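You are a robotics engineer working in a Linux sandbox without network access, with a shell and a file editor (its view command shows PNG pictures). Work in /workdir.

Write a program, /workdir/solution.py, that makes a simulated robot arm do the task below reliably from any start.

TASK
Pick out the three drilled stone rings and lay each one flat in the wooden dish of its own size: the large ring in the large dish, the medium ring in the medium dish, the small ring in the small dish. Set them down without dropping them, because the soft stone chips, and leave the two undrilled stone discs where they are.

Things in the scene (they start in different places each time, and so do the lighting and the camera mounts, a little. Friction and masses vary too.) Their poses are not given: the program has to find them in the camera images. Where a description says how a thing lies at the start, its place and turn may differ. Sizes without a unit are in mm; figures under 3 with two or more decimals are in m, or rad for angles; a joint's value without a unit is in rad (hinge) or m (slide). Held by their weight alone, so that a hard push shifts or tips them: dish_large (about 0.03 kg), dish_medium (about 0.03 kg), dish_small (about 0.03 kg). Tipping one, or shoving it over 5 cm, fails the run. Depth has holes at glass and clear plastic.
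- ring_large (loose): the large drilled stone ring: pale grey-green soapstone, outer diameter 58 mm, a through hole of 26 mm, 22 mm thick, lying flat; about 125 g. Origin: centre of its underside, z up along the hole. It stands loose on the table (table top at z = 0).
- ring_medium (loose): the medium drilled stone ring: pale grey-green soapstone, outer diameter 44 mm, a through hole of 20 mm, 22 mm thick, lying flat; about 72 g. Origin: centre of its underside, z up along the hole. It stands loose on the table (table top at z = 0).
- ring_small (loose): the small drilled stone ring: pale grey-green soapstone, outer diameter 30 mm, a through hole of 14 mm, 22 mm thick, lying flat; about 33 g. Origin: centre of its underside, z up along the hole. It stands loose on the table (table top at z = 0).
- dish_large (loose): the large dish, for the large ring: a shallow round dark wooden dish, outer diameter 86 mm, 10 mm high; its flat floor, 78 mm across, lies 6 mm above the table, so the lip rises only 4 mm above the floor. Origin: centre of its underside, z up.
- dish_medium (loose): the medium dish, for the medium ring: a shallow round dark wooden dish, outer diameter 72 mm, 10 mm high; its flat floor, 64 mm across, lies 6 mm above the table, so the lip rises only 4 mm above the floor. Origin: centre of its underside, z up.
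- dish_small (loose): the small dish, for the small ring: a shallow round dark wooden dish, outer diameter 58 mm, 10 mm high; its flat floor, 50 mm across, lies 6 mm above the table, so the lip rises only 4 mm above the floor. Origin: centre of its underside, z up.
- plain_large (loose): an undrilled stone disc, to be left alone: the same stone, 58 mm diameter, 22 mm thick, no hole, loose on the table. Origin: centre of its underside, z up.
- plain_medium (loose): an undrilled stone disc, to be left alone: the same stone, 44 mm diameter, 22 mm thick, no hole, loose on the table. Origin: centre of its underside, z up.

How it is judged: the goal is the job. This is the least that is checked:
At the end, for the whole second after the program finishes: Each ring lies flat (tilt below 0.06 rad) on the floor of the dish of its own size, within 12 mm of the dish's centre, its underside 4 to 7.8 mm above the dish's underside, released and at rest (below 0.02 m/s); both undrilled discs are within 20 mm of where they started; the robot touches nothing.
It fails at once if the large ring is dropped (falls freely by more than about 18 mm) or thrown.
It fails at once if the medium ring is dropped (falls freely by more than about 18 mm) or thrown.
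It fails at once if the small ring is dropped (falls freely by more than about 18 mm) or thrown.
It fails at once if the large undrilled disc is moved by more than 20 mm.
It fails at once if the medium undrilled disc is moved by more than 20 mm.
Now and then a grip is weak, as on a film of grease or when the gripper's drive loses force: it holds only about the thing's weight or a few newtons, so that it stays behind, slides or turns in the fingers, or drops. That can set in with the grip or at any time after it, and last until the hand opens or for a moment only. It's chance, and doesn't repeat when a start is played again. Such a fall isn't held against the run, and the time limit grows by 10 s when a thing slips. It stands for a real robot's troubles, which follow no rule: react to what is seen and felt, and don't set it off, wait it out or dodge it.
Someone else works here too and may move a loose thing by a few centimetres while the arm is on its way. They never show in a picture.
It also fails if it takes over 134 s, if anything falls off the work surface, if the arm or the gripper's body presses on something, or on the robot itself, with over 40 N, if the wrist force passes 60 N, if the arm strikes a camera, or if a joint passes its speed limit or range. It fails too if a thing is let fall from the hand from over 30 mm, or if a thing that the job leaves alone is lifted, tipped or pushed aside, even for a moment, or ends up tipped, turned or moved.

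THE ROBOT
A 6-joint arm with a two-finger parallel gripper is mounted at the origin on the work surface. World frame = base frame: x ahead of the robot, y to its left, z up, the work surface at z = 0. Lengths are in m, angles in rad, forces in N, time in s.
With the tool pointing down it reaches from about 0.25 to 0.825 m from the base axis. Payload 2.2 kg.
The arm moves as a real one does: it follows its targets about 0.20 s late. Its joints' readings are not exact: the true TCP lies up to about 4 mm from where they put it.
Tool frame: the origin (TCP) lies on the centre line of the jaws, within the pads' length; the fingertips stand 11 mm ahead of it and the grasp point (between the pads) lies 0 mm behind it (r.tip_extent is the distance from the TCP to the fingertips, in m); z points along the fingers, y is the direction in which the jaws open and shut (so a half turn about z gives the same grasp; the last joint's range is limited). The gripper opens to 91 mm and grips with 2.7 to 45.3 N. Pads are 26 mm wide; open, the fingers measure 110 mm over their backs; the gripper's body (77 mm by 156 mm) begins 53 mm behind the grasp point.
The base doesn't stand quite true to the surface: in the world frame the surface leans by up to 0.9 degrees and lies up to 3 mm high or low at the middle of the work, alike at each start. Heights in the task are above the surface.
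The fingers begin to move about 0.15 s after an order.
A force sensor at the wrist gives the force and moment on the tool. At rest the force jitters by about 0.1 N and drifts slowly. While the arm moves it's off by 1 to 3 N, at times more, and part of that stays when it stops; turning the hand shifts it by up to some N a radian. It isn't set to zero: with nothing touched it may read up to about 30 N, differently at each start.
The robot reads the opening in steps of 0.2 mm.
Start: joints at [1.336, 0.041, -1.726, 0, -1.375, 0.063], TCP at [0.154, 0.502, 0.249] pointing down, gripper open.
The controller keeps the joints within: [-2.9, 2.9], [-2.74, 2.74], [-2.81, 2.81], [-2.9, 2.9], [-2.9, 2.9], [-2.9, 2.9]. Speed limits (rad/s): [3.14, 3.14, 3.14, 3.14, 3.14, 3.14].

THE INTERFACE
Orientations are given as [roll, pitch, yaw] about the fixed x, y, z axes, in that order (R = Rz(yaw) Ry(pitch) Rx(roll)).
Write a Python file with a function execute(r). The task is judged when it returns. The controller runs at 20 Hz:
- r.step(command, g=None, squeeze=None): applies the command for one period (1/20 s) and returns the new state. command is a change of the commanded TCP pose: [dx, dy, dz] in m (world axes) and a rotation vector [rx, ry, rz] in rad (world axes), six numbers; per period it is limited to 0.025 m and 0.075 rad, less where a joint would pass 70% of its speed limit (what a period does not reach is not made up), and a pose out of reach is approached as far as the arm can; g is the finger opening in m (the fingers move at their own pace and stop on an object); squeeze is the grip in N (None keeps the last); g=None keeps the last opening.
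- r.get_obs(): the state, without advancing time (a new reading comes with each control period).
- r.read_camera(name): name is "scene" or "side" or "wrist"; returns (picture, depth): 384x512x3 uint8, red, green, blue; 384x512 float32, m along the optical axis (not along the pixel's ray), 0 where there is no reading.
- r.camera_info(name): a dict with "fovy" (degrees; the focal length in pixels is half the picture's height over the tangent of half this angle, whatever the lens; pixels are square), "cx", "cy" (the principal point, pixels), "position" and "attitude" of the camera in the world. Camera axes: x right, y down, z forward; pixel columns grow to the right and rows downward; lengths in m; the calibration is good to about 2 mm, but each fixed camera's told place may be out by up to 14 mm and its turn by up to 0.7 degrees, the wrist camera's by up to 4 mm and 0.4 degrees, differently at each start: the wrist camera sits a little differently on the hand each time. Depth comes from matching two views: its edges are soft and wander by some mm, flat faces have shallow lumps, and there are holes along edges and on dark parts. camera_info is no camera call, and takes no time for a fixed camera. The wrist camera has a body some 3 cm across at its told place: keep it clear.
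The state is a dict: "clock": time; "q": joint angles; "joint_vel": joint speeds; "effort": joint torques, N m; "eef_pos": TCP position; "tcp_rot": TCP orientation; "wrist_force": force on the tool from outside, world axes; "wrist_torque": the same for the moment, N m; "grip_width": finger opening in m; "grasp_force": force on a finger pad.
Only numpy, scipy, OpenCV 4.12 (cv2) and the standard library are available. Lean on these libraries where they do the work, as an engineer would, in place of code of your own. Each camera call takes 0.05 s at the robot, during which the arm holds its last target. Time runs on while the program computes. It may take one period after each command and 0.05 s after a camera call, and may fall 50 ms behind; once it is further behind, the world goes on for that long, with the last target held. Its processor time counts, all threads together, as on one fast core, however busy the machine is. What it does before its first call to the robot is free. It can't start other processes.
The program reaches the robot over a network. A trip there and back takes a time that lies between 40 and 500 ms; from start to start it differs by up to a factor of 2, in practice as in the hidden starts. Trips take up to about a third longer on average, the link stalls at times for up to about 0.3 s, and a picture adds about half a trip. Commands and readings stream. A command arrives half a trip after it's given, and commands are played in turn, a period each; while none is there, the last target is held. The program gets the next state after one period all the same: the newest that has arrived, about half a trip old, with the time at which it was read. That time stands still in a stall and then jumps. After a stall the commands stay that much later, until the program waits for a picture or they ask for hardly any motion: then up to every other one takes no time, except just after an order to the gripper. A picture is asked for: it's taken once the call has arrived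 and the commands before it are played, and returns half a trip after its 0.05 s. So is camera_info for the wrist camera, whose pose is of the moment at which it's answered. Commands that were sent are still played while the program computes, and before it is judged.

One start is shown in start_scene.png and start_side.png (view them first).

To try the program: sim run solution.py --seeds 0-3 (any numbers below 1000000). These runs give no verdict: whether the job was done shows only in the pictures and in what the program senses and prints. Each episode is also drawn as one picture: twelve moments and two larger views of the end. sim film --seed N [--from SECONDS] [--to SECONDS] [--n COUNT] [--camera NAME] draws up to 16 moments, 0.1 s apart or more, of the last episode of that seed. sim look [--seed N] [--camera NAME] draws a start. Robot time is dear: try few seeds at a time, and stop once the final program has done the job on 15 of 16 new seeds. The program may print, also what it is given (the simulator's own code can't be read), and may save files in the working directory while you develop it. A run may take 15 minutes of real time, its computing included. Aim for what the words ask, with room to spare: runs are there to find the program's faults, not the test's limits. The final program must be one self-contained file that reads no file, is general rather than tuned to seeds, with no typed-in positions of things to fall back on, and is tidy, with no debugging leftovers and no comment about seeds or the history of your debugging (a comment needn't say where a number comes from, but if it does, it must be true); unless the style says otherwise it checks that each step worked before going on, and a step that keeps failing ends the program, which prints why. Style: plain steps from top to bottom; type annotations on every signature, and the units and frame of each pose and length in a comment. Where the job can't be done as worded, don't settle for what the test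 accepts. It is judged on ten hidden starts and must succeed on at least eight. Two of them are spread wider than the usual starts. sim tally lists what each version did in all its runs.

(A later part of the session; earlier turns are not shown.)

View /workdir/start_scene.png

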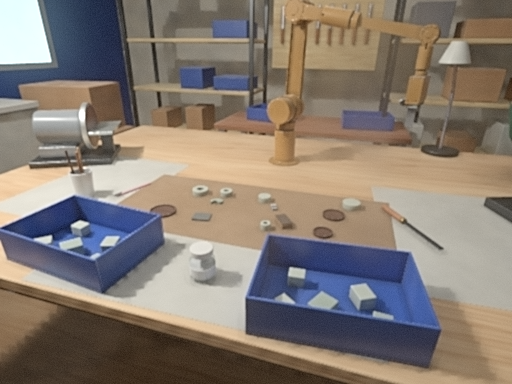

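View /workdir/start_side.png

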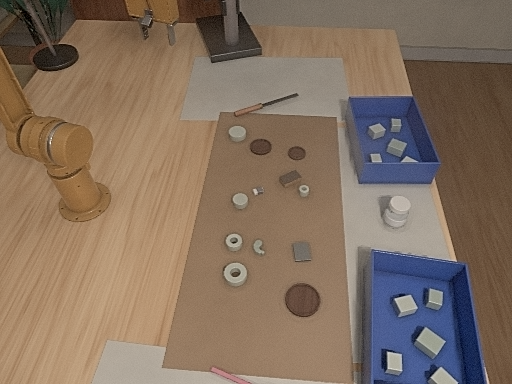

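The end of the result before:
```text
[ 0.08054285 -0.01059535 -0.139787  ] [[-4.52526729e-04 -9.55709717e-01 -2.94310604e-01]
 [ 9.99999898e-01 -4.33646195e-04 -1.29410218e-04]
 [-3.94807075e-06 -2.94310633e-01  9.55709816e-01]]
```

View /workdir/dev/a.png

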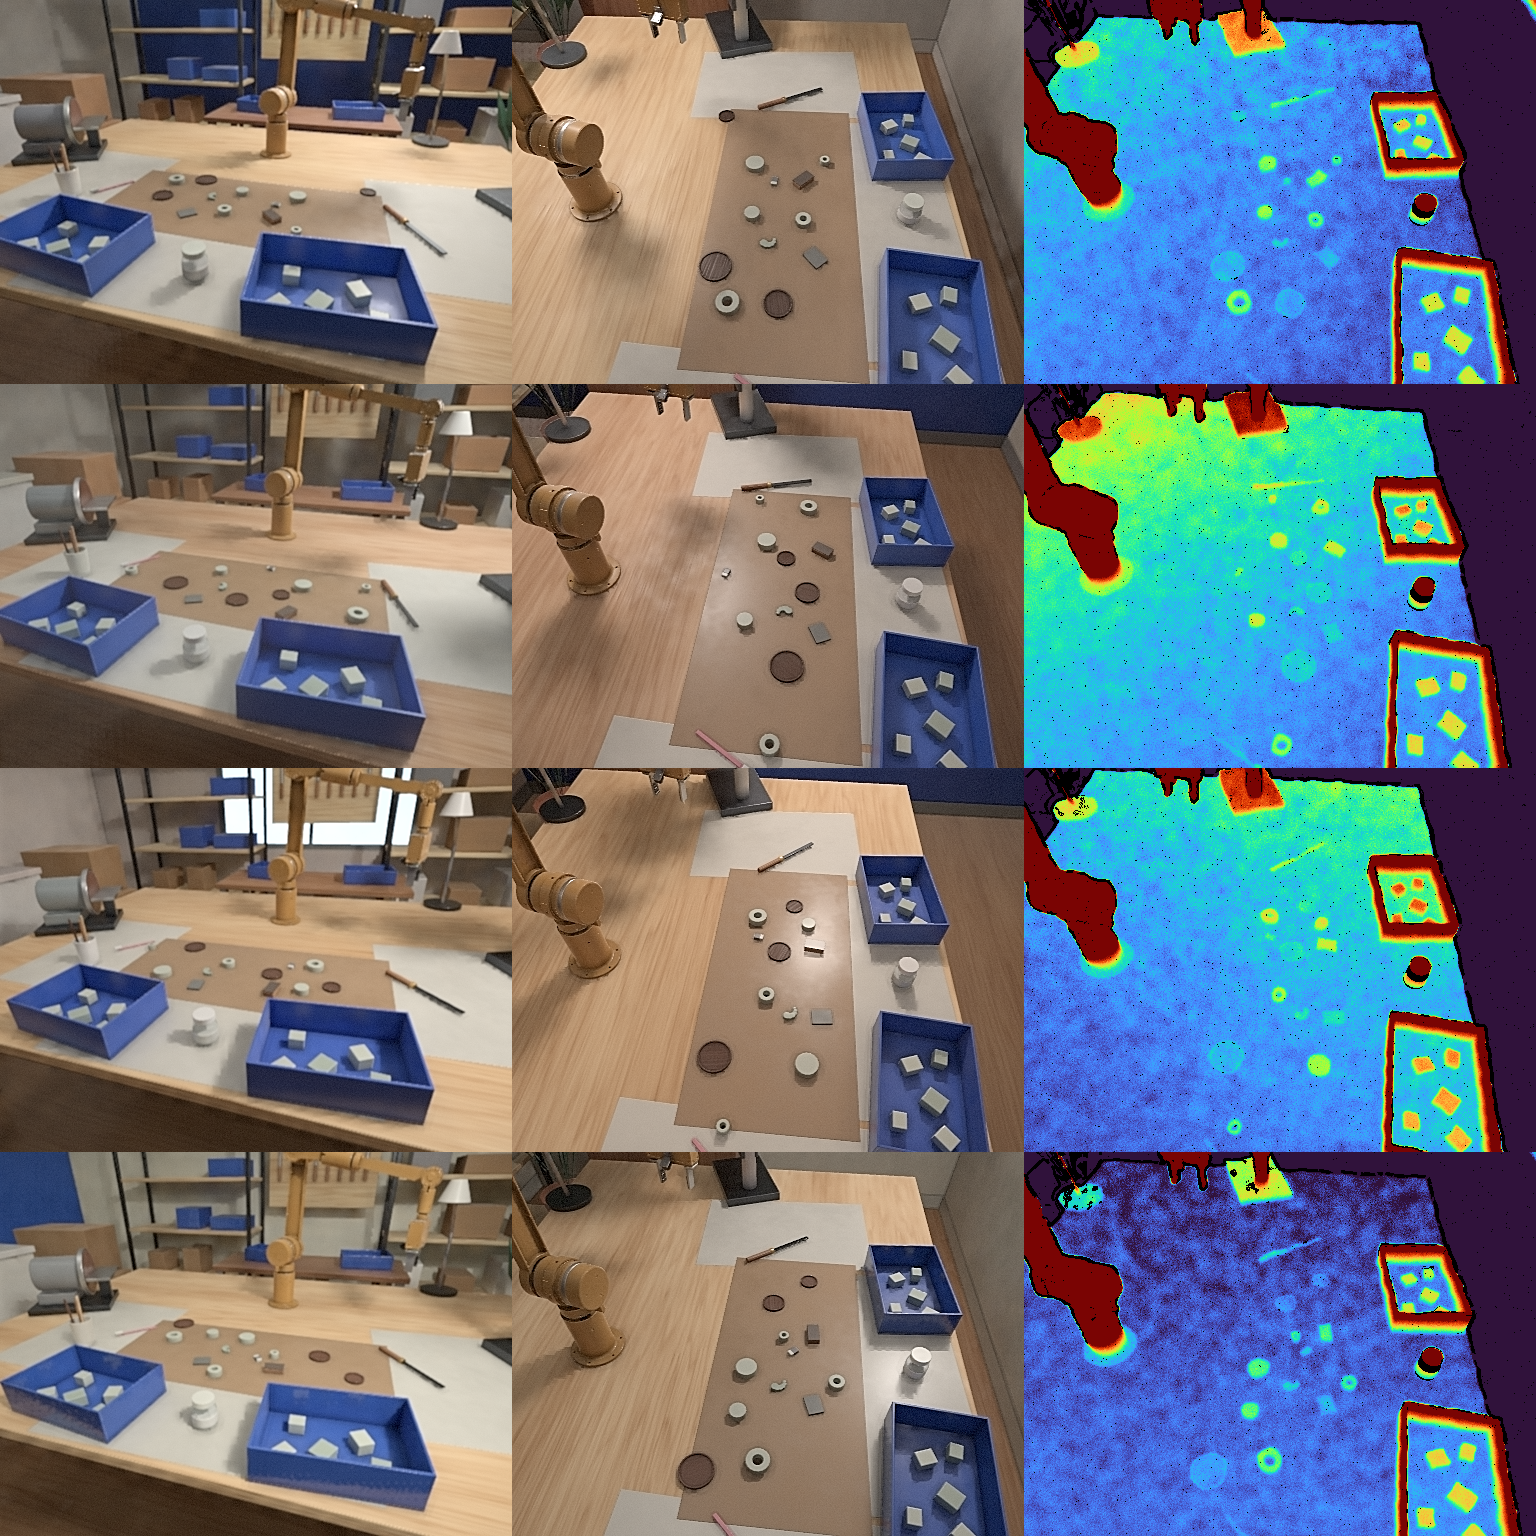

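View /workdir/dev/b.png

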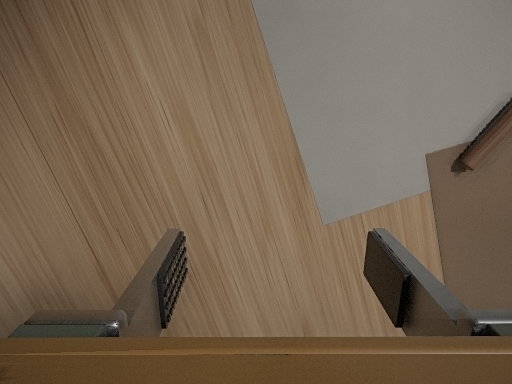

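```bash
cd /workdir; cat > dev/probe1.py <<'E'
import numpy as np, pickle, time
from scipy.spatial.transform import Rotation as R
def execute(r):
    o=r.get_obs(); st={'p':o['eef_pos'].copy(),'R':R.from_euler('xyz',o['tcp_rot'])}
    log=[];shots=[]
    def move(p,yaw,g=None,v=0.3):
        p=np.array(p);Rg=R.from_euler('xyz',[np.pi,0,yaw])
        d=p-st['p'];w=(Rg*st['R'].inv()).as_rotvec()
        n=int(max(8,np.linalg.norm(d)/v*20*1.5,np.linalg.norm(w)/0.06*1.5))
        s=np.linspace(0,1,n+1);s=3*s*s-2*s**3
        for k in np.diff(s):
            o=r.step(np.r_[d*k,w*k],g); st['p']=st['p']+d*k; log.append((st['p'].copy(),o))
        st['R']=Rg
        for k in range(14):
            o=r.step(np.zeros(6)); log.append((st['p'].copy(),o))
        print(round(o['clock'],2),np.round((o['eef_pos']-p)*1000,2),np.round(o['q'],2),np.round(o['wrist_force'],1),o['grip_width'])
    def shot():
        im,de=r.read_camera('wrist');ci=r.camera_info('wrist');shots.append((im,de,ci,r.get_obs()))
    im,de=r.read_camera('side');side=(im,de,r.camera_info('side'))
    for y in [0.3,0,-0.3]:
        move([0.42,y,0.28],0);shot()
    for y in [-0.3,-0.1,0.1,0.3]:
        move([0.45,y,0.12],0);shot()
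    move([0.45,0.3,0.12],1.5,0.05);shot()
    move([0.45,0.3,0.12],0,0.0);shot()
    pickle.dump(dict(shots=shots,log=log,side=side),open('/workdir/dev/p1_%d.pkl'%int(side[2]['position'][2]*1e5),'wb'))
E
sim run dev/probe1.py --seeds 1-2; ls dev pics
cat > dev/v1.py <<'E'
import pickle,glob,cv2,numpy as np,sys
from scipy.spatial.transform import Rotation as R
for j,f in enumerate(sorted(glob.glob('dev/p1_*.pkl'))):
    d=pickle.load(open(f,'rb'));t=[]
    for im,de,ci,o in d['shots']:
        fl=192/np.tan(np.radians(ci['fovy'])/2)
        v,u=np.mgrid[:384,:512]
        P=np.stack([(u-ci['cx'])/fl*de,(v-ci['cy'])/fl*de,de],-1)@R.from_euler('xyz',ci['attitude']).as_matrix().T+ci['position']
        h=cv2.applyColorMap(np.clip((P[...,2]+.01)/.045*255,0,255).astype('u1'),cv2.COLORMAP_TURBO);h[de==0]=0
        t.append(np.hstack([im[...,::-1],h]))
    t=t[:8]
    cv2.imwrite('dev/a%d.png'%j,np.vstack([np.hstack(t[i:i+2]) for i in range(0,8,2)]))
E
python3 dev/v1.py
```

View /workdir/dev/a0.png

View /workdir/dev/a1.png

```text
seed 1: ran (22.56 s)
  peaks (forces smoothed over 0.04 s; joint_speed as a share of its limit): {'wrist_N': 1.14, 'joint_speed': 0.38}
  printed:
    2.5 [-0.32  0.67  0.69] [ 0.69  0.   -1.7  -0.   -1.43  0.68] [ 0.2 -6.5 -3.2] 0.091392
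    4.96 [0.19 0.49 0.92] [ 0.08 -0.25 -1.93 -0.   -1.46  0.08] [-0.1 -6.7 -3. ] 0.091392
    7.42 [0.01 0.88 0.77] [-0.56  0.   -1.7   0.   -1.43 -0.56] [-0.1 -6.9 -3.1] 0.091392
    9.21 [0.42 0.04 1.58] [-0.53  0.18 -1.83  0.   -1.12 -0.53] [ 0.1 -6.9 -2.8] 0.091392
    11.23 [0.07 0.06 0.7 ] [-0.15 -0.01 -2.04  0.   -1.11 -0.15] [ 0.2 -6.8 -3. ] 0.091392
    13.22 [-0.26  0.12  0.57] [ 0.29 -0.01 -2.04  0.   -1.11  0.29] [ 0.2 -6.9 -3. ] 0.091392
    15.18 [ 0.46 -0.13  0.92] [ 0.65  0.19 -1.83 -0.   -1.12  0.65] [ 0.1 -6.9 -3.1] 0.091392
    18.02 [-0.37  0.5   0.77] [ 0.65  0.19 -1.83  0.   -1.12 -0.85] [ 1.1 -6.7 -3.3] 0.04992
    20.91 [0.21 0.65 1.02] [ 0.65  0.19 -1.83  0.   -1.12  0.65] [ 0.1 -7.1 -3. ] 0.000384
seed 2: ran (23.44 s)
  peaks (forces smoothed over 0.04 s; joint_speed as a share of its limit): {'wrist_N': 1.14, 'joint_speed': 0.38}; upsets: ['ring_large was moved 19 mm at 12.9 s']
  printed:
    2.53 [-0.44  0.78  0.66] [ 0.69  0.   -1.7  -0.   -1.43  0.68] [ -0.7  -2.7 -10.3] 0.091392
    5.07 [0.2  0.52 0.93] [ 0.08 -0.25 -1.93 -0.   -1.46  0.08] [ -0.7  -2.9 -10.4] 0.091392
    7.59 [-0.03  0.99  0.76] [-0.56  0.   -1.7   0.   -1.43 -0.56] [ -0.7  -2.8 -10.1] 0.091392
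    9.47 [ 0.45 -0.06  1.76] [-0.53  0.18 -1.83  0.   -1.12 -0.53] [ -0.5  -2.8 -10.2] 0.091392
    11.57 [ 0.06 -0.    0.67] [-0.15 -0.01 -2.04  0.   -1.11 -0.15] [ -0.7  -3.1 -10.3] 0.091392
    13.65 [-0.32  0.04  0.54] [ 0.29 -0.01 -2.04  0.   -1.11  0.29] [ -0.5  -2.9 -10.1] 0.091392
    15.69 [ 0.49 -0.19  0.93] [ 0.65  0.19 -1.83 -0.   -1.12  0.65] [ -0.6  -2.7 -10. ] 0.091392
    18.62 [-0.31  0.42  0.78] [ 0.65  0.19 -1.83  0.   -1.12 -0.85] [ -0.5  -2.6 -10.3] 0.04992
    21.7 [0.3  0.5  0.99] [ 0.65  0.19 -1.83  0.   -1.12  0.65] [ -0.5  -3.  -10. ] 0.000384
seed 1 drawn, picture: /workdir/pics/film_6_1.png
seed 2 drawn, picture: /workdir/pics/film_6_2.png
2 run
dev:
a.png
b.png
p0_12862927.pkl
p0_12862929.pkl
p0_12862936.pkl
p0_12863061.pkl
p1_91280.pkl
p1_93603.pkl
probe0.py
probe1.py
v0.py

pics:
film_6_1.png
film_6_2.png
```

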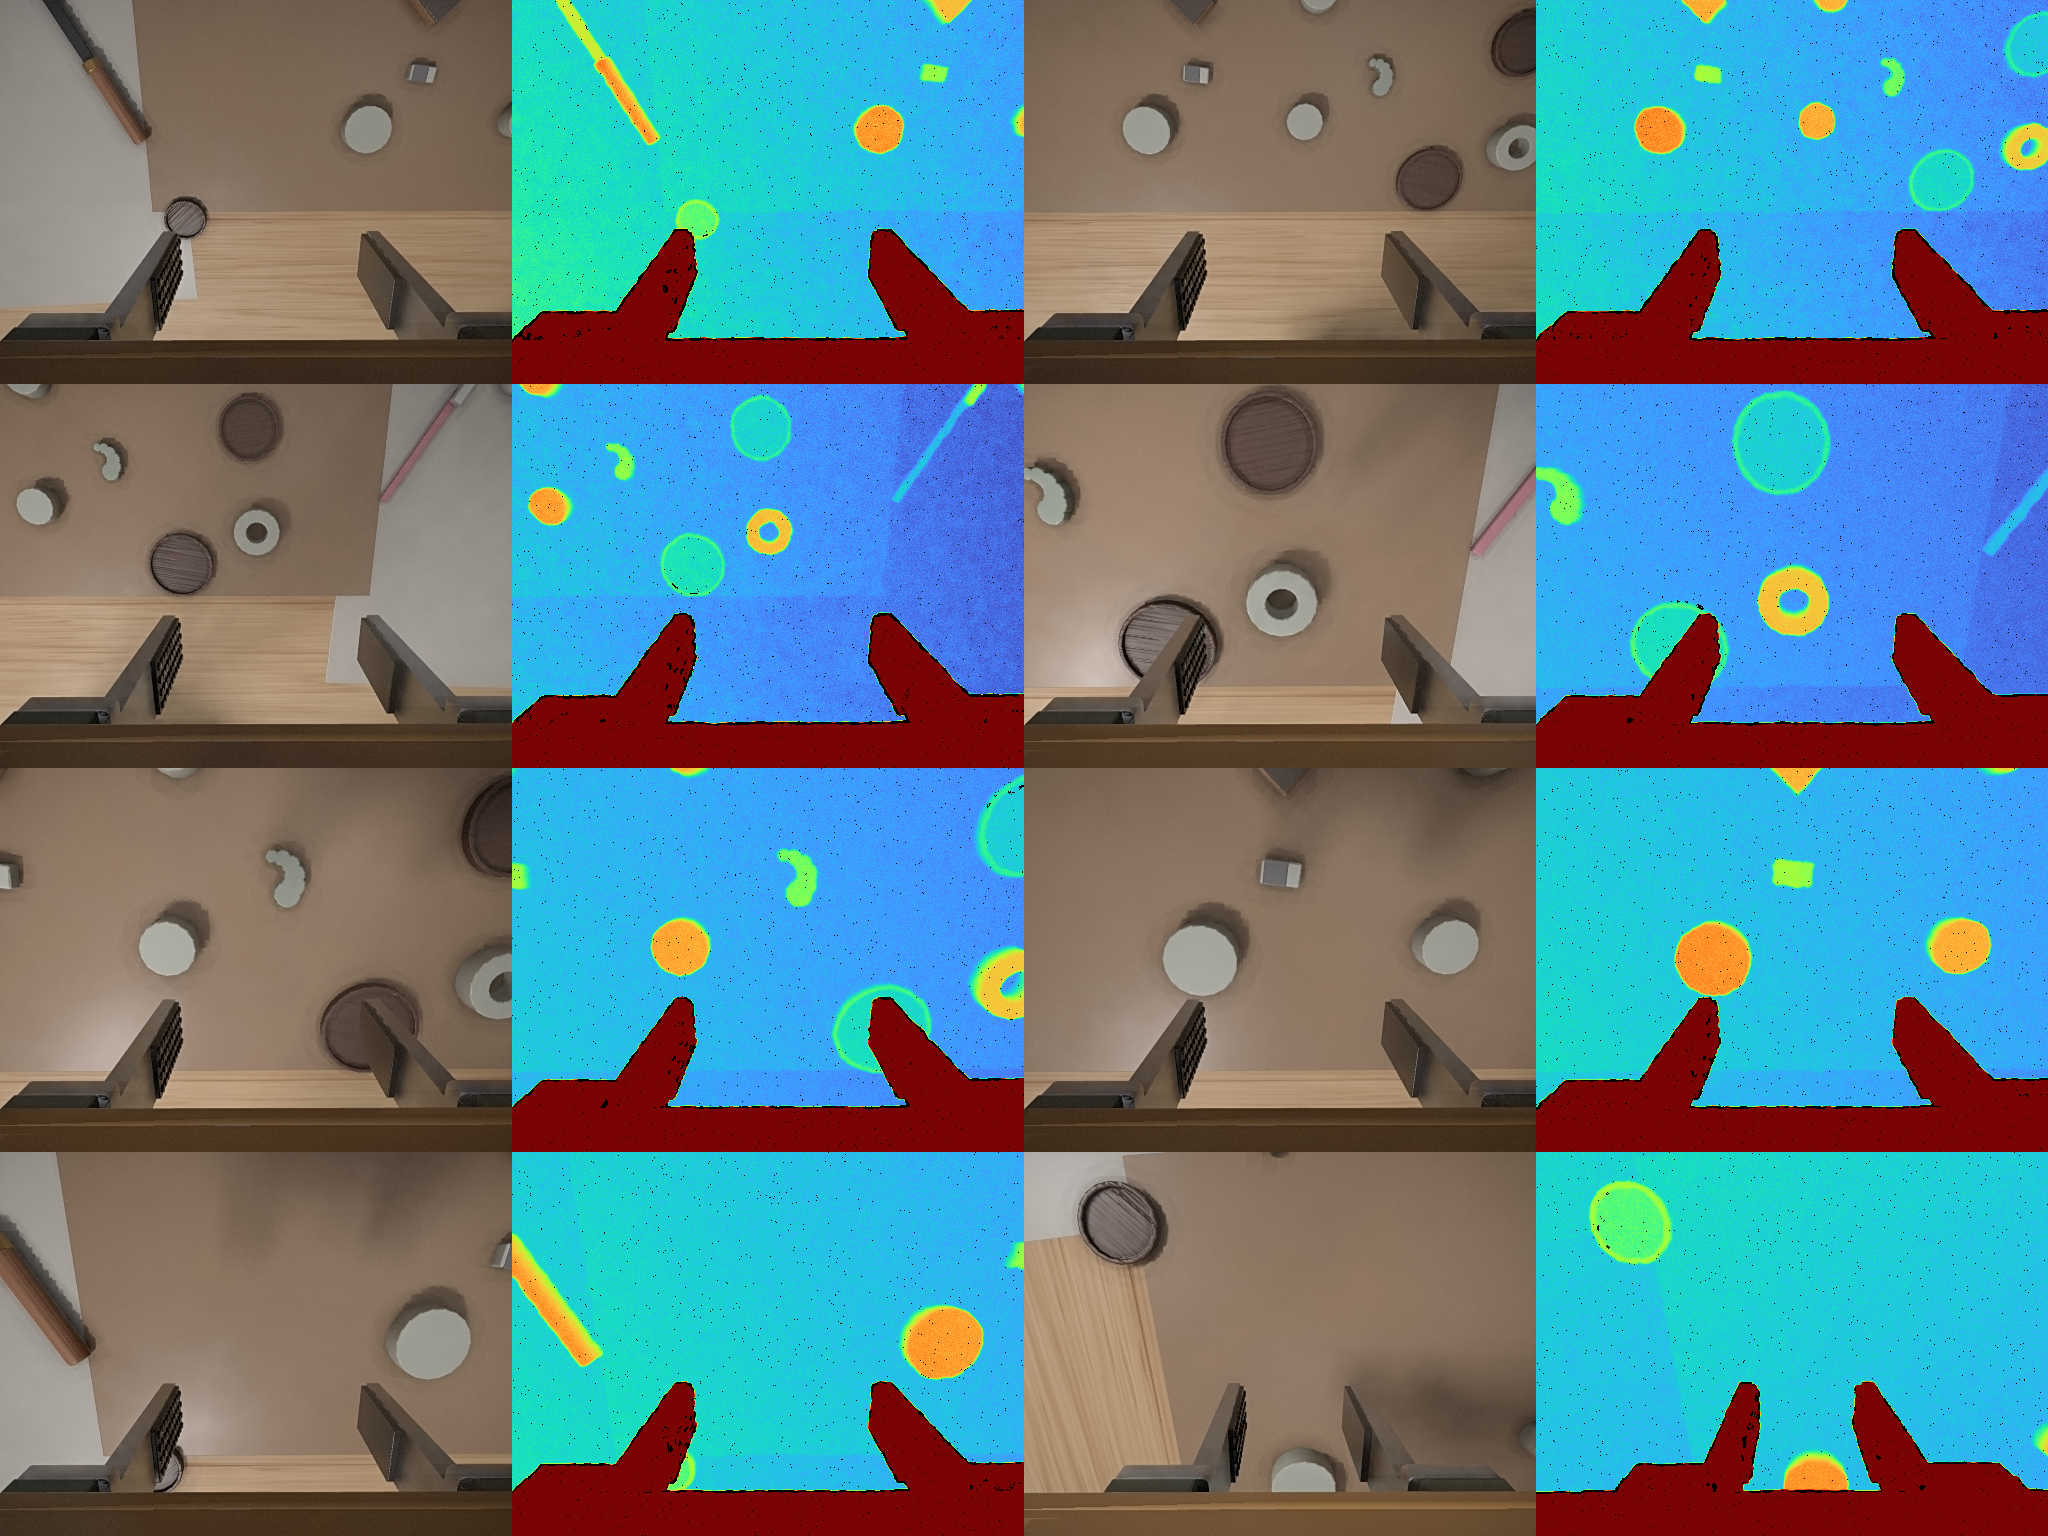

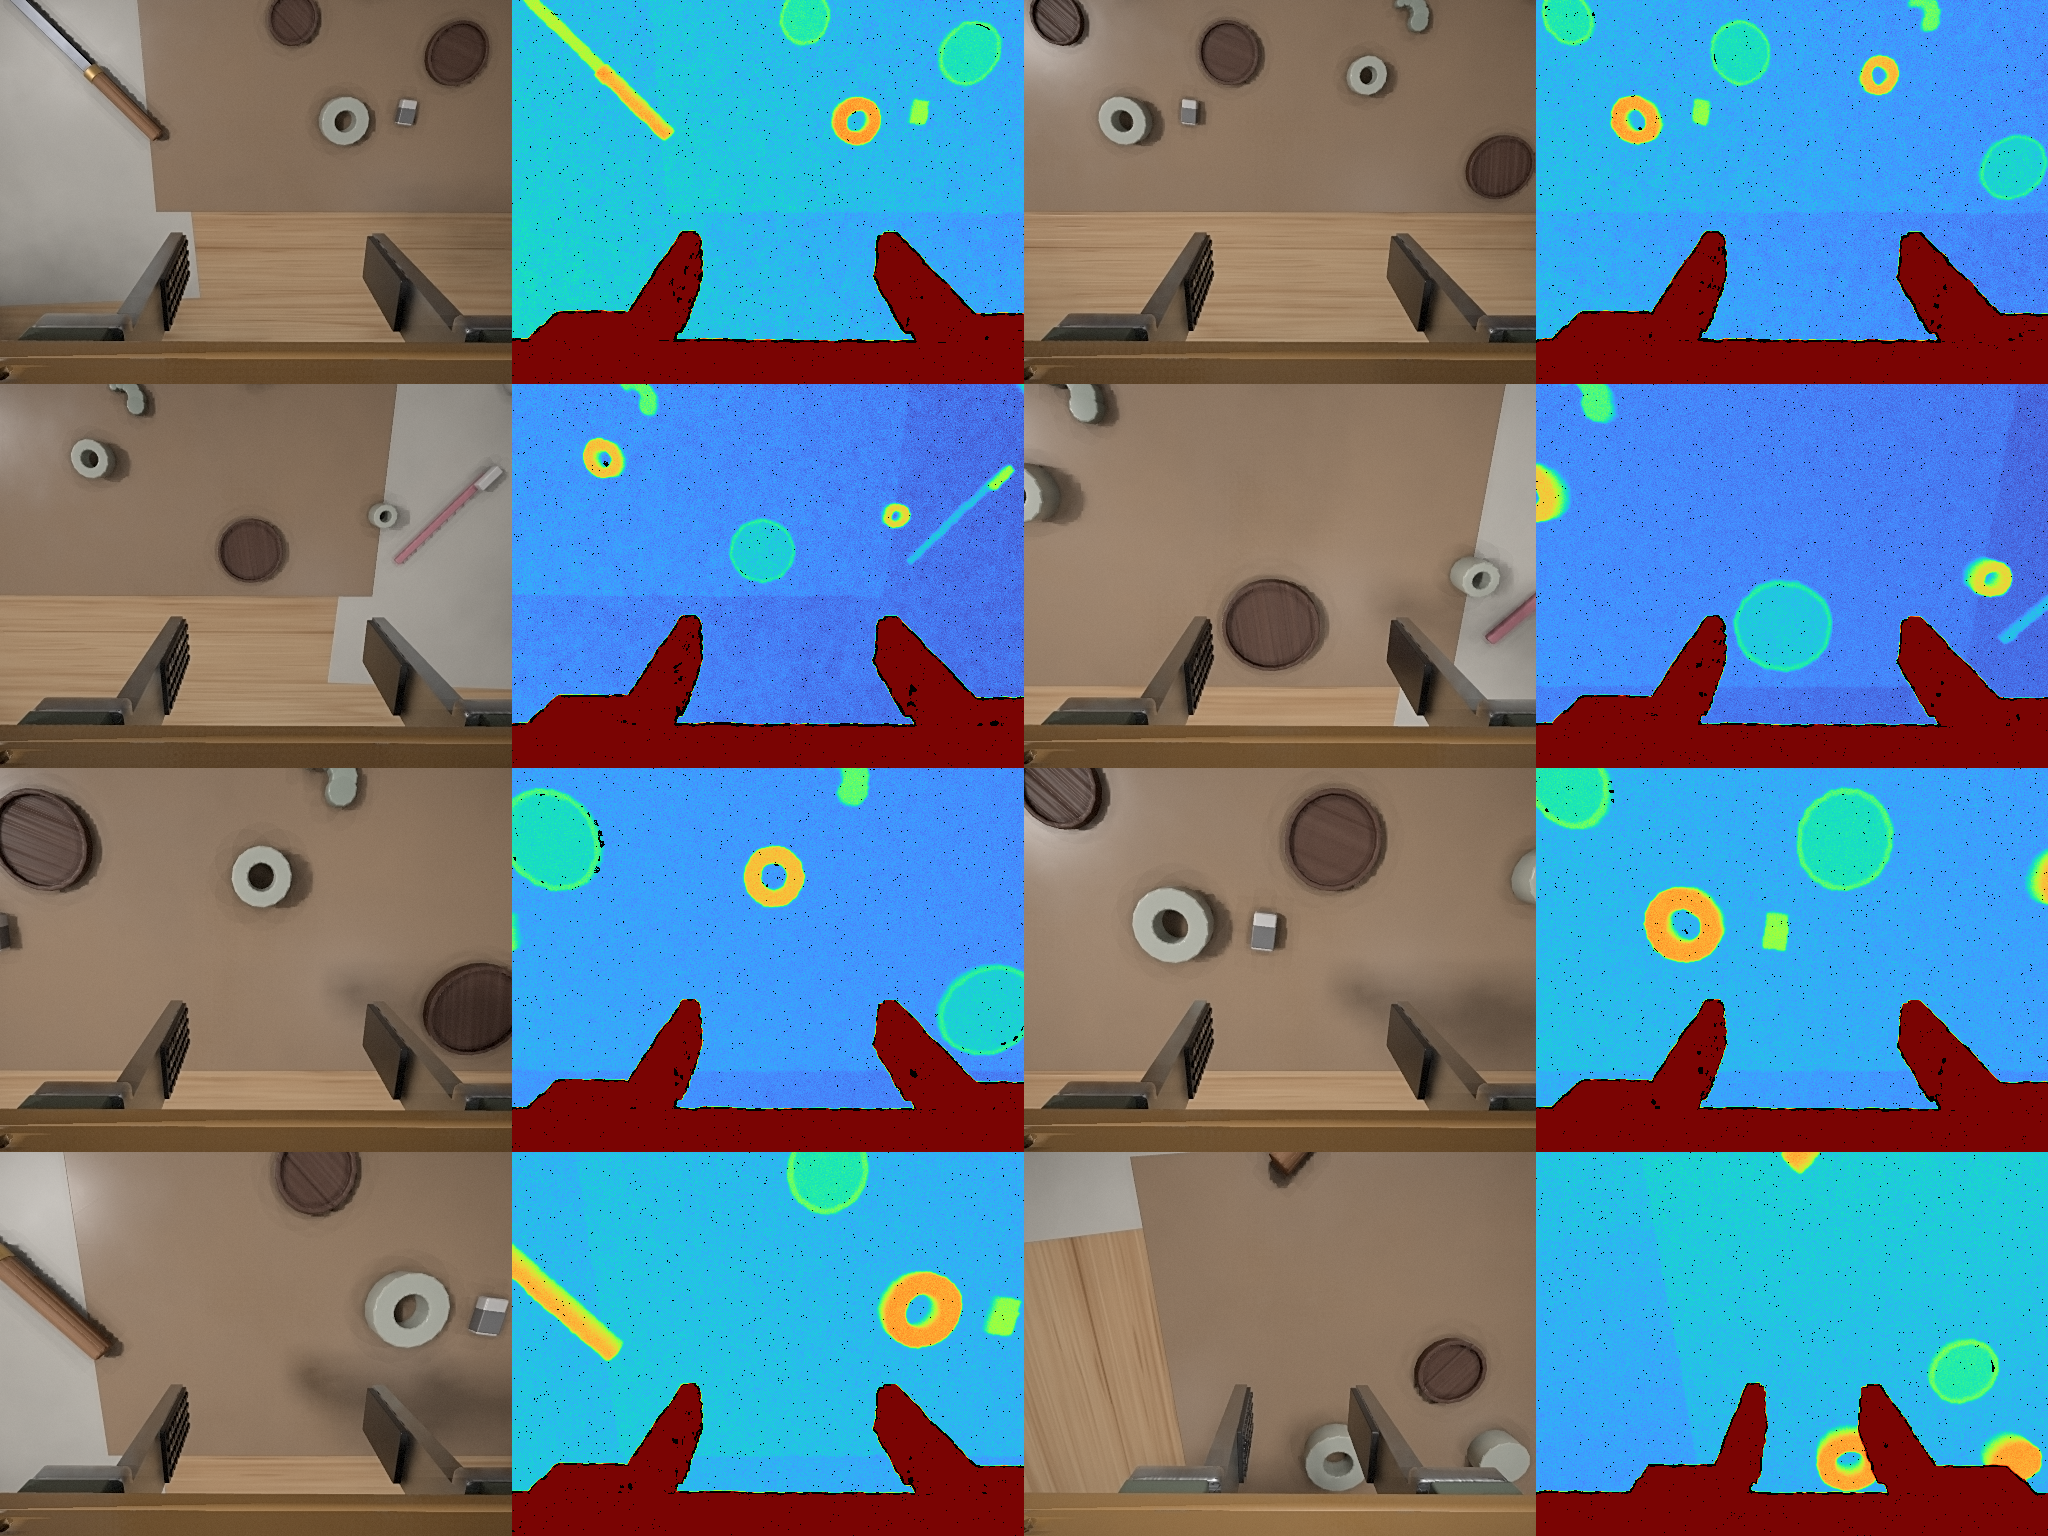

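```bash
cd /workdir; cat > dev/v2.py <<'E'
import pickle,glob,cv2,numpy as np,sys
from scipy.spatial.transform import Rotation as R
from scipy import ndimage as ni
import matplotlib; matplotlib.use('Agg'); import matplotlib.pyplot as plt
E
python3 dev/v2.py; cat > dev/v2.py <<'E'
import pickle,glob,cv2,numpy as np,sys
from scipy.spatial.transform import Rotation as R
from scipy import ndimage as ni
np.set_printoptions(precision=2,suppress=True,linewidth=150)
out=[];res=[]
for j,f in enumerate(sorted(glob.glob('dev/p1_*.pkl'))):
    d=pickle.load(open(f,'rb'));t=[];rr=[]
    for k,(im,de,ci,o) in enumerate(d['shots']):
        fl=192/np.tan(np.radians(ci['fovy'])/2)
        v,u=np.mgrid[:384,:512]
        P=np.stack([(u-ci['cx'])/fl*de,(v-ci['cy'])/fl*de,de],-1)@R.from_euler('xyz',ci['attitude']).as_matrix().T+ci['position']
        m=(de>0)&(abs(P[...,2])<.02)
        for th in [.006,.003,.002]:
            c=np.linalg.lstsq(np.c_[P[m][:,:2]-o['eef_pos'][:2],np.ones(m.sum())],P[m][:,2],rcond=None)[0]
            H=P[...,2]-((P[...,:2]-o['eef_pos'][:2])@c[:2]+c[2]); m=(de>0)&(abs(H)<th)
        print(j,k,'plane',c*1000,'sd',H[m].std()*1000)
        h=cv2.applyColorMap(np.clip((H+.004)/.016*255,0,255).astype('u1'),cv2.COLORMAP_TURBO);h[de==0]=0
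        if k in(1,3,5):rr.append(h)
        lab,n=ni.label(cv2.morphologyEx(((H>.003)&(H<.04)&(de>0)).astype('u1'),cv2.MORPH_CLOSE,np.ones((3,3))))
        for i in range(1,n+1):
            mm=(lab==i)&(de>0)
            if mm.sum()>300:
                hh=H[mm];top=mm&(H>np.median(hh)*.6)
                print('     ',P[top].mean(0)[:2]*1000,np.percentile(hh,[25,50,75,95])*1000,np.ptp(P[top][:,:2],axis=0)*1000)
        T=(P-o['eef_pos'])@R.from_euler('xyz',o['tcp_rot']).as_matrix()
        if k in(0,7,8):
            F=T[(de>0)&(T[...,2]<.04)&(T[...,2]>-.04)]*1000
            a=np.zeros((400,800,3),'u1');b=a.copy()
            for p in F:
                if abs(p[1])<66 and abs(p[2]+8)<33: a[int(200+(p[2]+8)*6),int(400+p[1]*6)]=255
                if abs(p[1])<66 and abs(p[0])<33: b[int(200-p[0]*6),int(400+p[1]*6)]=cv2.applyColorMap(np.uint8([[np.clip((p[2]+30)*5,0,255)]]),cv2.COLORMAP_TURBO)[0,0]
            a[200+48]=(0,0,255);a[200+48+66]=(0,255,0);a[:,400]=(0,0,255);b[200]=(0,0,255);b[:,400]=(0,0,255)
            w=o['grip_width']*3000
            for q in(a,b):q[:,int(400-w)]=(0,255,0);q[:,int(400+w)]=(0,255,0)
            if k!=8:out.append(np.hstack([a,b]))
    res.append(np.hstack(rr))
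cv2.imwrite('dev/a.png',np.vstack(out));cv2.imwrite('dev/b.png',np.vstack(res))
L=d['log']
for p,o in L[:50:2]:print(o['clock'],p*1000,o['eef_pos']*1000,o['wrist_force'])
E
python3 dev/v2.py
```

View /workdir/dev/a.png

View /workdir/dev/b.png

```text
0 0 plane [-1.81  9.05  2.46] sd 0.8533359708387996
      [515.15 493.16] [10.39 12.75 17.44 19.34] [161.28 100.34]
      [586.93 108.81] [11.14 18.34 19.54 20.42] [22.14 46.53]
      [519.26 111.9 ] [ 8.7  10.48 11.32 12.18] [19.34 32.17]
      [454.04 173.55] [19.65 20.7  21.39 22.21] [59.11 60.38]
      [461.83  -1.08] [ 6.93 11.46 17.27 20.64] [36.77 17.17]
      [332.27 405.53] [5.11 5.79 6.9  9.2 ] [60.18 60.65]
0 1 plane [0.32 9.48 0.51] sd 0.8446517878858935
      [586.92 105.66] [15.72 18.85 19.66 20.53] [21.97 46.79]
      [590.44 -33.99] [13.61 19.07 20.28 21.46] [ 9.95 34.89]
      [ 549.85 -272.39] [3.95 4.63 5.65 8.15] [72.5 59.3]
      [ 514.94 -112.8 ] [ 8.27  9.89 10.69 11.52] [43.62 29.87]
      [518.3 109.3] [ 8.92 10.41 11.21 12.1 ] [20.43 32.67]
      [464.08 -21.01] [19.37 20.4  21.11 21.92] [42.86 43.48]
      [453.57 170.91] [19.35 20.5  21.17 22.07] [56.9  60.82]
      [ 431.67 -285.77] [12.96 19.66 20.88 21.91] [59.25 58.38]
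      [ 384.48 -190.32] [4.75 5.45 6.37 8.87] [87.44 89.39]
0 2 plane [ 0.03  9.28 -1.45] sd 0.8596987136319312
      [590.22 -38.09] [10.48 18.42 20.24 21.69] [11.05 39.39]
      [ 542.02 -496.6 ] [ 4.14  5.03  6.89 16.11] [133.28  94.03]
      [ 551.99 -281.78] [4.32 5.06 6.04 8.44] [73.41 72.61]
      [ 514.62 -115.83] [ 8.39 10.27 11.06 12.06] [41.2  30.95]
      [463.   -24.24] [16.2  20.15 21.01 22.  ] [44.05 50.  ]
      [ 431.17 -291.55] [16.79 20.4  21.22 22.2 ] [58.11 56.13]
      [ 384.19 -190.03] [4.76 5.45 6.32 8.6 ] [89.14 87.58]
0 3 plane [-1.54 10.23 -1.7 ] sd 0.7564503347735974
      [ 552.15 -281.94] [4.24 4.84 5.84 8.69] [73.08 72.92]
      [ 514.8  -116.54] [ 8.5   9.92 10.56 11.39] [42.56 30.56]
      [ 499.1  -469.51] [4.05 4.68 5.23 6.  ] [65.65 41.62]
      [ 432.21 -291.14] [18.28 20.47 21.09 21.83] [61.29 58.26]
      [ 396.78 -175.27] [4.55 5.16 6.32 9.11] [80.37 81.36]
      [ 381.79 -228.13] [ 5.79  7.84  8.93 20.35] [69.8  17.59]
0 4 plane [-1.66  8.94 -0.02] sd 0.7318324758317626
      [ 548.94 -264.59] [4.15 4.85 6.03 8.64] [70.72 43.45]
      [ 515.99 -114.07] [ 9.49 10.28 10.88 11.66] [42.49 29.64]
      [517.22  96.72] [ 6.57  9.43 10.6  11.48] [19.22 11.32]
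      [464.81 -22.57] [19.6  20.44 20.99 21.7 ] [45.51 45.57]
      [ 431.78 -277.81] [11.01 19.39 20.67 21.48] [60.78 44.69]
      [ 390.82 -181.42] [4.7  5.38 7.25 9.41] [93.56 88.93]
0 5 plane [-2.09  9.24  1.31] sd 0.7295139992371902
      [582.   106.83] [15.2  18.91 19.63 20.47] [14.9  31.86]
      [519.3  109.42] [ 9.8  10.66 11.31 12.08] [20.59 30.92]
      [465.39 -19.22] [18.86 20.34 20.93 21.64] [45.13 49.28]
      [455.35 170.98] [19.91 20.58 21.09 21.76] [62.55 59.15]
0 6 plane [-3.16  7.99  2.44] sd 0.7528458973453788
      [483.57 472.85] [12.15 16.03 18.04 19.18] [100.4   54.23]
      [519.79 122.64] [ 5.84  8.77 10.39 11.41] [18.97 10.03]
      [456.04 174.32] [19.54 20.43 20.99 21.72] [60.14 62.37]
      [325.28 386.53] [ 5.24  6.29  8.45 16.04] [66.52 29.87]
0 7 plane [-1.57  7.63  2.38] sd 0.7571215747450435
      [329.2  403.21] [4.96 5.62 7.01 9.31] [60.16 57.82]
      [656.33 197.93] [ 5.7   8.62 12.63 16.77] [14.86 32.8 ]
      [453.17 183.12] [15.6  20.63 21.26 22.17] [63.07 35.69]
0 8 plane [-2.92  8.13  2.51] sd 0.747794043784456
      [484.26 472.68] [12.27 15.93 17.99 19.05] [100.07  55.78]
      [520.4 122.6] [ 6.39  8.89 10.53 11.45] [19.15 11.43]
      [456.14 174.12] [19.57 20.5  21.04 21.69] [60.21 62.66]
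      [333.24 407.04] [4.98 5.55 6.69 9.27] [55.67 70.7 ]
1 0 plane [0.1  4.19 1.48] sd 0.8555069124808629
      [517.62 499.92] [10.43 12.18 17.3  19.11] [155.79 154.41]
      [576.25 267.41] [4.1  4.86 5.84 8.11] [47.5  59.04]
      [542.06  70.32] [4.11 4.84 5.89 8.3 ] [73.12 76.36]
      [464.58 202.25] [16.03 20.23 21.04 21.98] [56.82 59.94]
      [473.97 122.93] [ 8.5  10.32 11.21 11.98] [30.33 21.23]
1 1 plane [ 2.22  4.8  -0.47] sd 0.8412509874866764
      [576.44 267.35] [3.86 4.61 5.64 7.88] [47.55 60.19]
      [ 583.69 -146.46] [ 8.39  9.76 10.64 11.59] [31.81 38.33]
      [542.56  70.57] [3.98 4.73 5.74 8.13] [73.11 71.91]
      [516.96 -93.47] [15.08 19.64 20.65 21.59] [42.86 46.09]
      [465.4  199.16] [15.38 19.94 20.83 21.8 ] [57.03 61.39]
      [474.64 121.42] [ 8.55 10.49 11.32 12.09] [31.6 23. ]
      [ 402.29 -282.94] [4.73 5.43 6.33 8.54] [88.58 90.16]
1 2 plane [ 1.76  4.4  -2.46] sd 0.8508477343614385
      [ 583.81 -149.25] [ 8.7  10.12 10.8  11.81] [31.19 37.99]
      [517.84 -96.32] [13.42 19.58 20.69 21.81] [43.94 47.7 ]
      [ 457.34 -540.5 ] [ 4.45  5.4   9.12 15.93] [124.95 118.05]
      [ 450.89 -449.81] [10.39 18.08 20.57 21.71] [29.24 34.02]
      [ 403.05 -282.69] [4.79 5.45 6.35 8.55] [88.64 87.87]
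1 3 plane [ 0.05  5.29 -2.77] sd 0.7526450072998085
      [ 578.88 -152.58] [ 8.94  9.98 10.62 11.39] [24.37 23.68]
      [ 515.5 -110.2] [10.17 17.37 20.17 21.23] [41.86 22.98]
      [ 450.8  -448.06] [11.27 18.29 20.67 21.68] [31.51 35.96]
      [ 402.86 -282.25] [4.68 5.21 5.98 8.73] [90.99 87.46]
      [ 405.84 -494.5 ] [4.23 4.88 5.39 6.12] [45.9  36.98]
1 4 plane [ 0.42  4.56 -1.06] sd 0.7325258886987759
      [ 578.51 -149.92] [ 9.22  9.98 10.67 11.43] [23.57 22.12]
      [542.81  69.4 ] [4.16 4.75 5.62 8.52] [72.88 71.37]
      [517.45 -94.06] [18.94 20.22 20.84 21.54] [43.67 44.97]
      [ 402.43 -278.22] [4.59 5.12 5.83 8.57] [89.39 81.63]
1 5 plane [0.43 5.04 0.31] sd 0.7333003612117015
      [572.61 265.94] [3.91 4.51 5.46 8.28] [40.17 56.73]
      [543.06  70.92] [4.11 4.73 5.71 8.53] [72.63 72.46]
      [514.67 -74.52] [ 6.9  11.54 17.07 20.5 ] [38.65 17.81]
      [482.23 191.94] [18.49 20.18 20.78 21.54] [58.09 60.2 ]
      [474.66 122.71] [ 9.67 10.72 11.36 12.09] [30.54 21.1 ]
1 6 plane [-1.1   2.96  1.4 ] sd 0.7520034303123484
      [572.91 267.69] [4.14 4.78 5.85 8.55] [40.92 58.6 ]
      [482.84 464.96] [12.48 16.26 18.08 19.18] [88.62 74.22]
      [481.63 194.14] [17.08 20.13 20.79 21.53] [59.53 61.79]
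      [474.07 124.34] [ 8.36 10.31 11.01 11.78] [31.34 24.7 ]
1 7 plane [3.95 9.06 1.49] sd 0.7641648649622029
      [454.56 433.88] [12.42 15.61 17.56 18.76] [24.59 13.3 ]
      [582.85 267.4 ] [4.13 4.78 6.21 8.42] [60.55 60.72]
      [478.89 193.33] [12.91 20.01 20.9  21.77] [57.98 88.1 ]
      [628.62 189.06] [12.7  19.56 20.42 21.28] [91.18 45.5 ]
1 8 plane [-0.78  3.    1.47] sd 0.7476940766068353
      [573.32 267.44] [4.14 4.77 5.8  8.48] [40.98 58.81]
      [483.62 465.01] [12.55 16.3  18.02 19.09] [89.01 73.44]
      [481.94 193.91] [17.07 20.14 20.81 21.57] [58.8  61.31]
      [474.29 124.12] [ 8.39 10.29 10.98 11.81] [31.46 24.56]
0.225 [154.62 500.98 248.72] [153.9  501.52 248.64] [ -0.41  -2.59 -10.31]
0.3333 [160.1  496.83 249.37] [153.9  501.52 248.64] [ -0.18  -2.67 -10.33]
0.425 [170.38 489.05 250.58] [153.91 501.52 248.64] [ -0.36  -2.63 -10.22]
0.5333 [184.75 478.17 252.27] [155.16 501.11 248.75] [ -0.5   -2.67 -10.61]
0.625 [202.49 464.73 254.36] [160.27 498.97 250.62] [-0.92 -1.68 -9.89]
0.7333 [222.89 449.28 256.77] [170.83 491.41 252.03] [ -0.5   -2.78 -10.42]
0.8333 [245.25 432.34 259.4 ] [184.45 480.63 253.46] [-0.47 -3.05 -9.98]
0.9167 [268.86 414.46 262.19] [197.98 470.59 255.11] [ -0.35  -3.53 -10.15]
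1.0333 [293.   396.18 265.03] [219.72 454.46 257.73] [-0.39 -2.56 -9.79]
1.1333 [316.96 378.04 267.86] [240.94 438.65 260.24] [-0.38 -3.65 -9.1 ]
1.2333 [340.03 360.56 270.57] [263.73 421.59 262.95] [ -1.26  -3.82 -10.  ]
1.3333 [361.5  344.3  273.11] [287.2  403.72 265.5 ] [ -0.11  -3.93 -12.01]
1.425 [380.67 329.79 275.36] [308.04 386.22 266.19] [ -0.14  -3.88 -11.95]
1.525 [396.81 317.56 277.27] [329.41 366.85 266.91] [  0.38  -2.78 -12.53]
1.6333 [409.22 308.16 278.73] [352.32 348.88 270.95] [  0.19  -3.22 -10.92]
1.7333 [417.19 302.13 279.67] [371.59 334.16 273.63] [ -0.32  -3.49 -10.8 ]
1.825 [420. 300. 280.] [386.8  322.4  275.42] [  0.62  -2.75 -11.26]
1.925 [420. 300. 280.] [400.11 312.04 276.98] [ -1.67  -3.48 -10.01]
2.0333 [420. 300. 280.] [410.41 305.   278.68] [ -0.36  -2.8  -10.34]
2.1333 [420. 300. 280.] [415.68 302.19 279.74] [ -0.43  -2.69 -10.4 ]
2.225 [420. 300. 280.] [417.81 301.27 280.17] [ -0.67  -2.59 -10.32]
2.325 [420. 300. 280.] [418.8  300.98 280.41] [ -0.73  -2.78 -10.2 ]
2.4167 [420. 300. 280.] [419.21 300.91 280.54] [ -0.91  -2.72 -10.19]
2.5333 [420. 300. 280.] [419.56 300.78 280.66] [ -0.73  -2.69 -10.32]
3.0 [420.   295.92 280.  ] [420.1  300.37 280.81] [ -0.52  -2.84 -10.15]
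Traceback (most recent call last):
  File "/workdir/dev/v2.py", line 4, in <module>
    import matplotlib; matplotlib.use('Agg'); import matplotlib.pyplot as plt
    ^^^^^^^^^^^^^^^^^
ModuleNotFoundError: No module named 'matplotlib'
```

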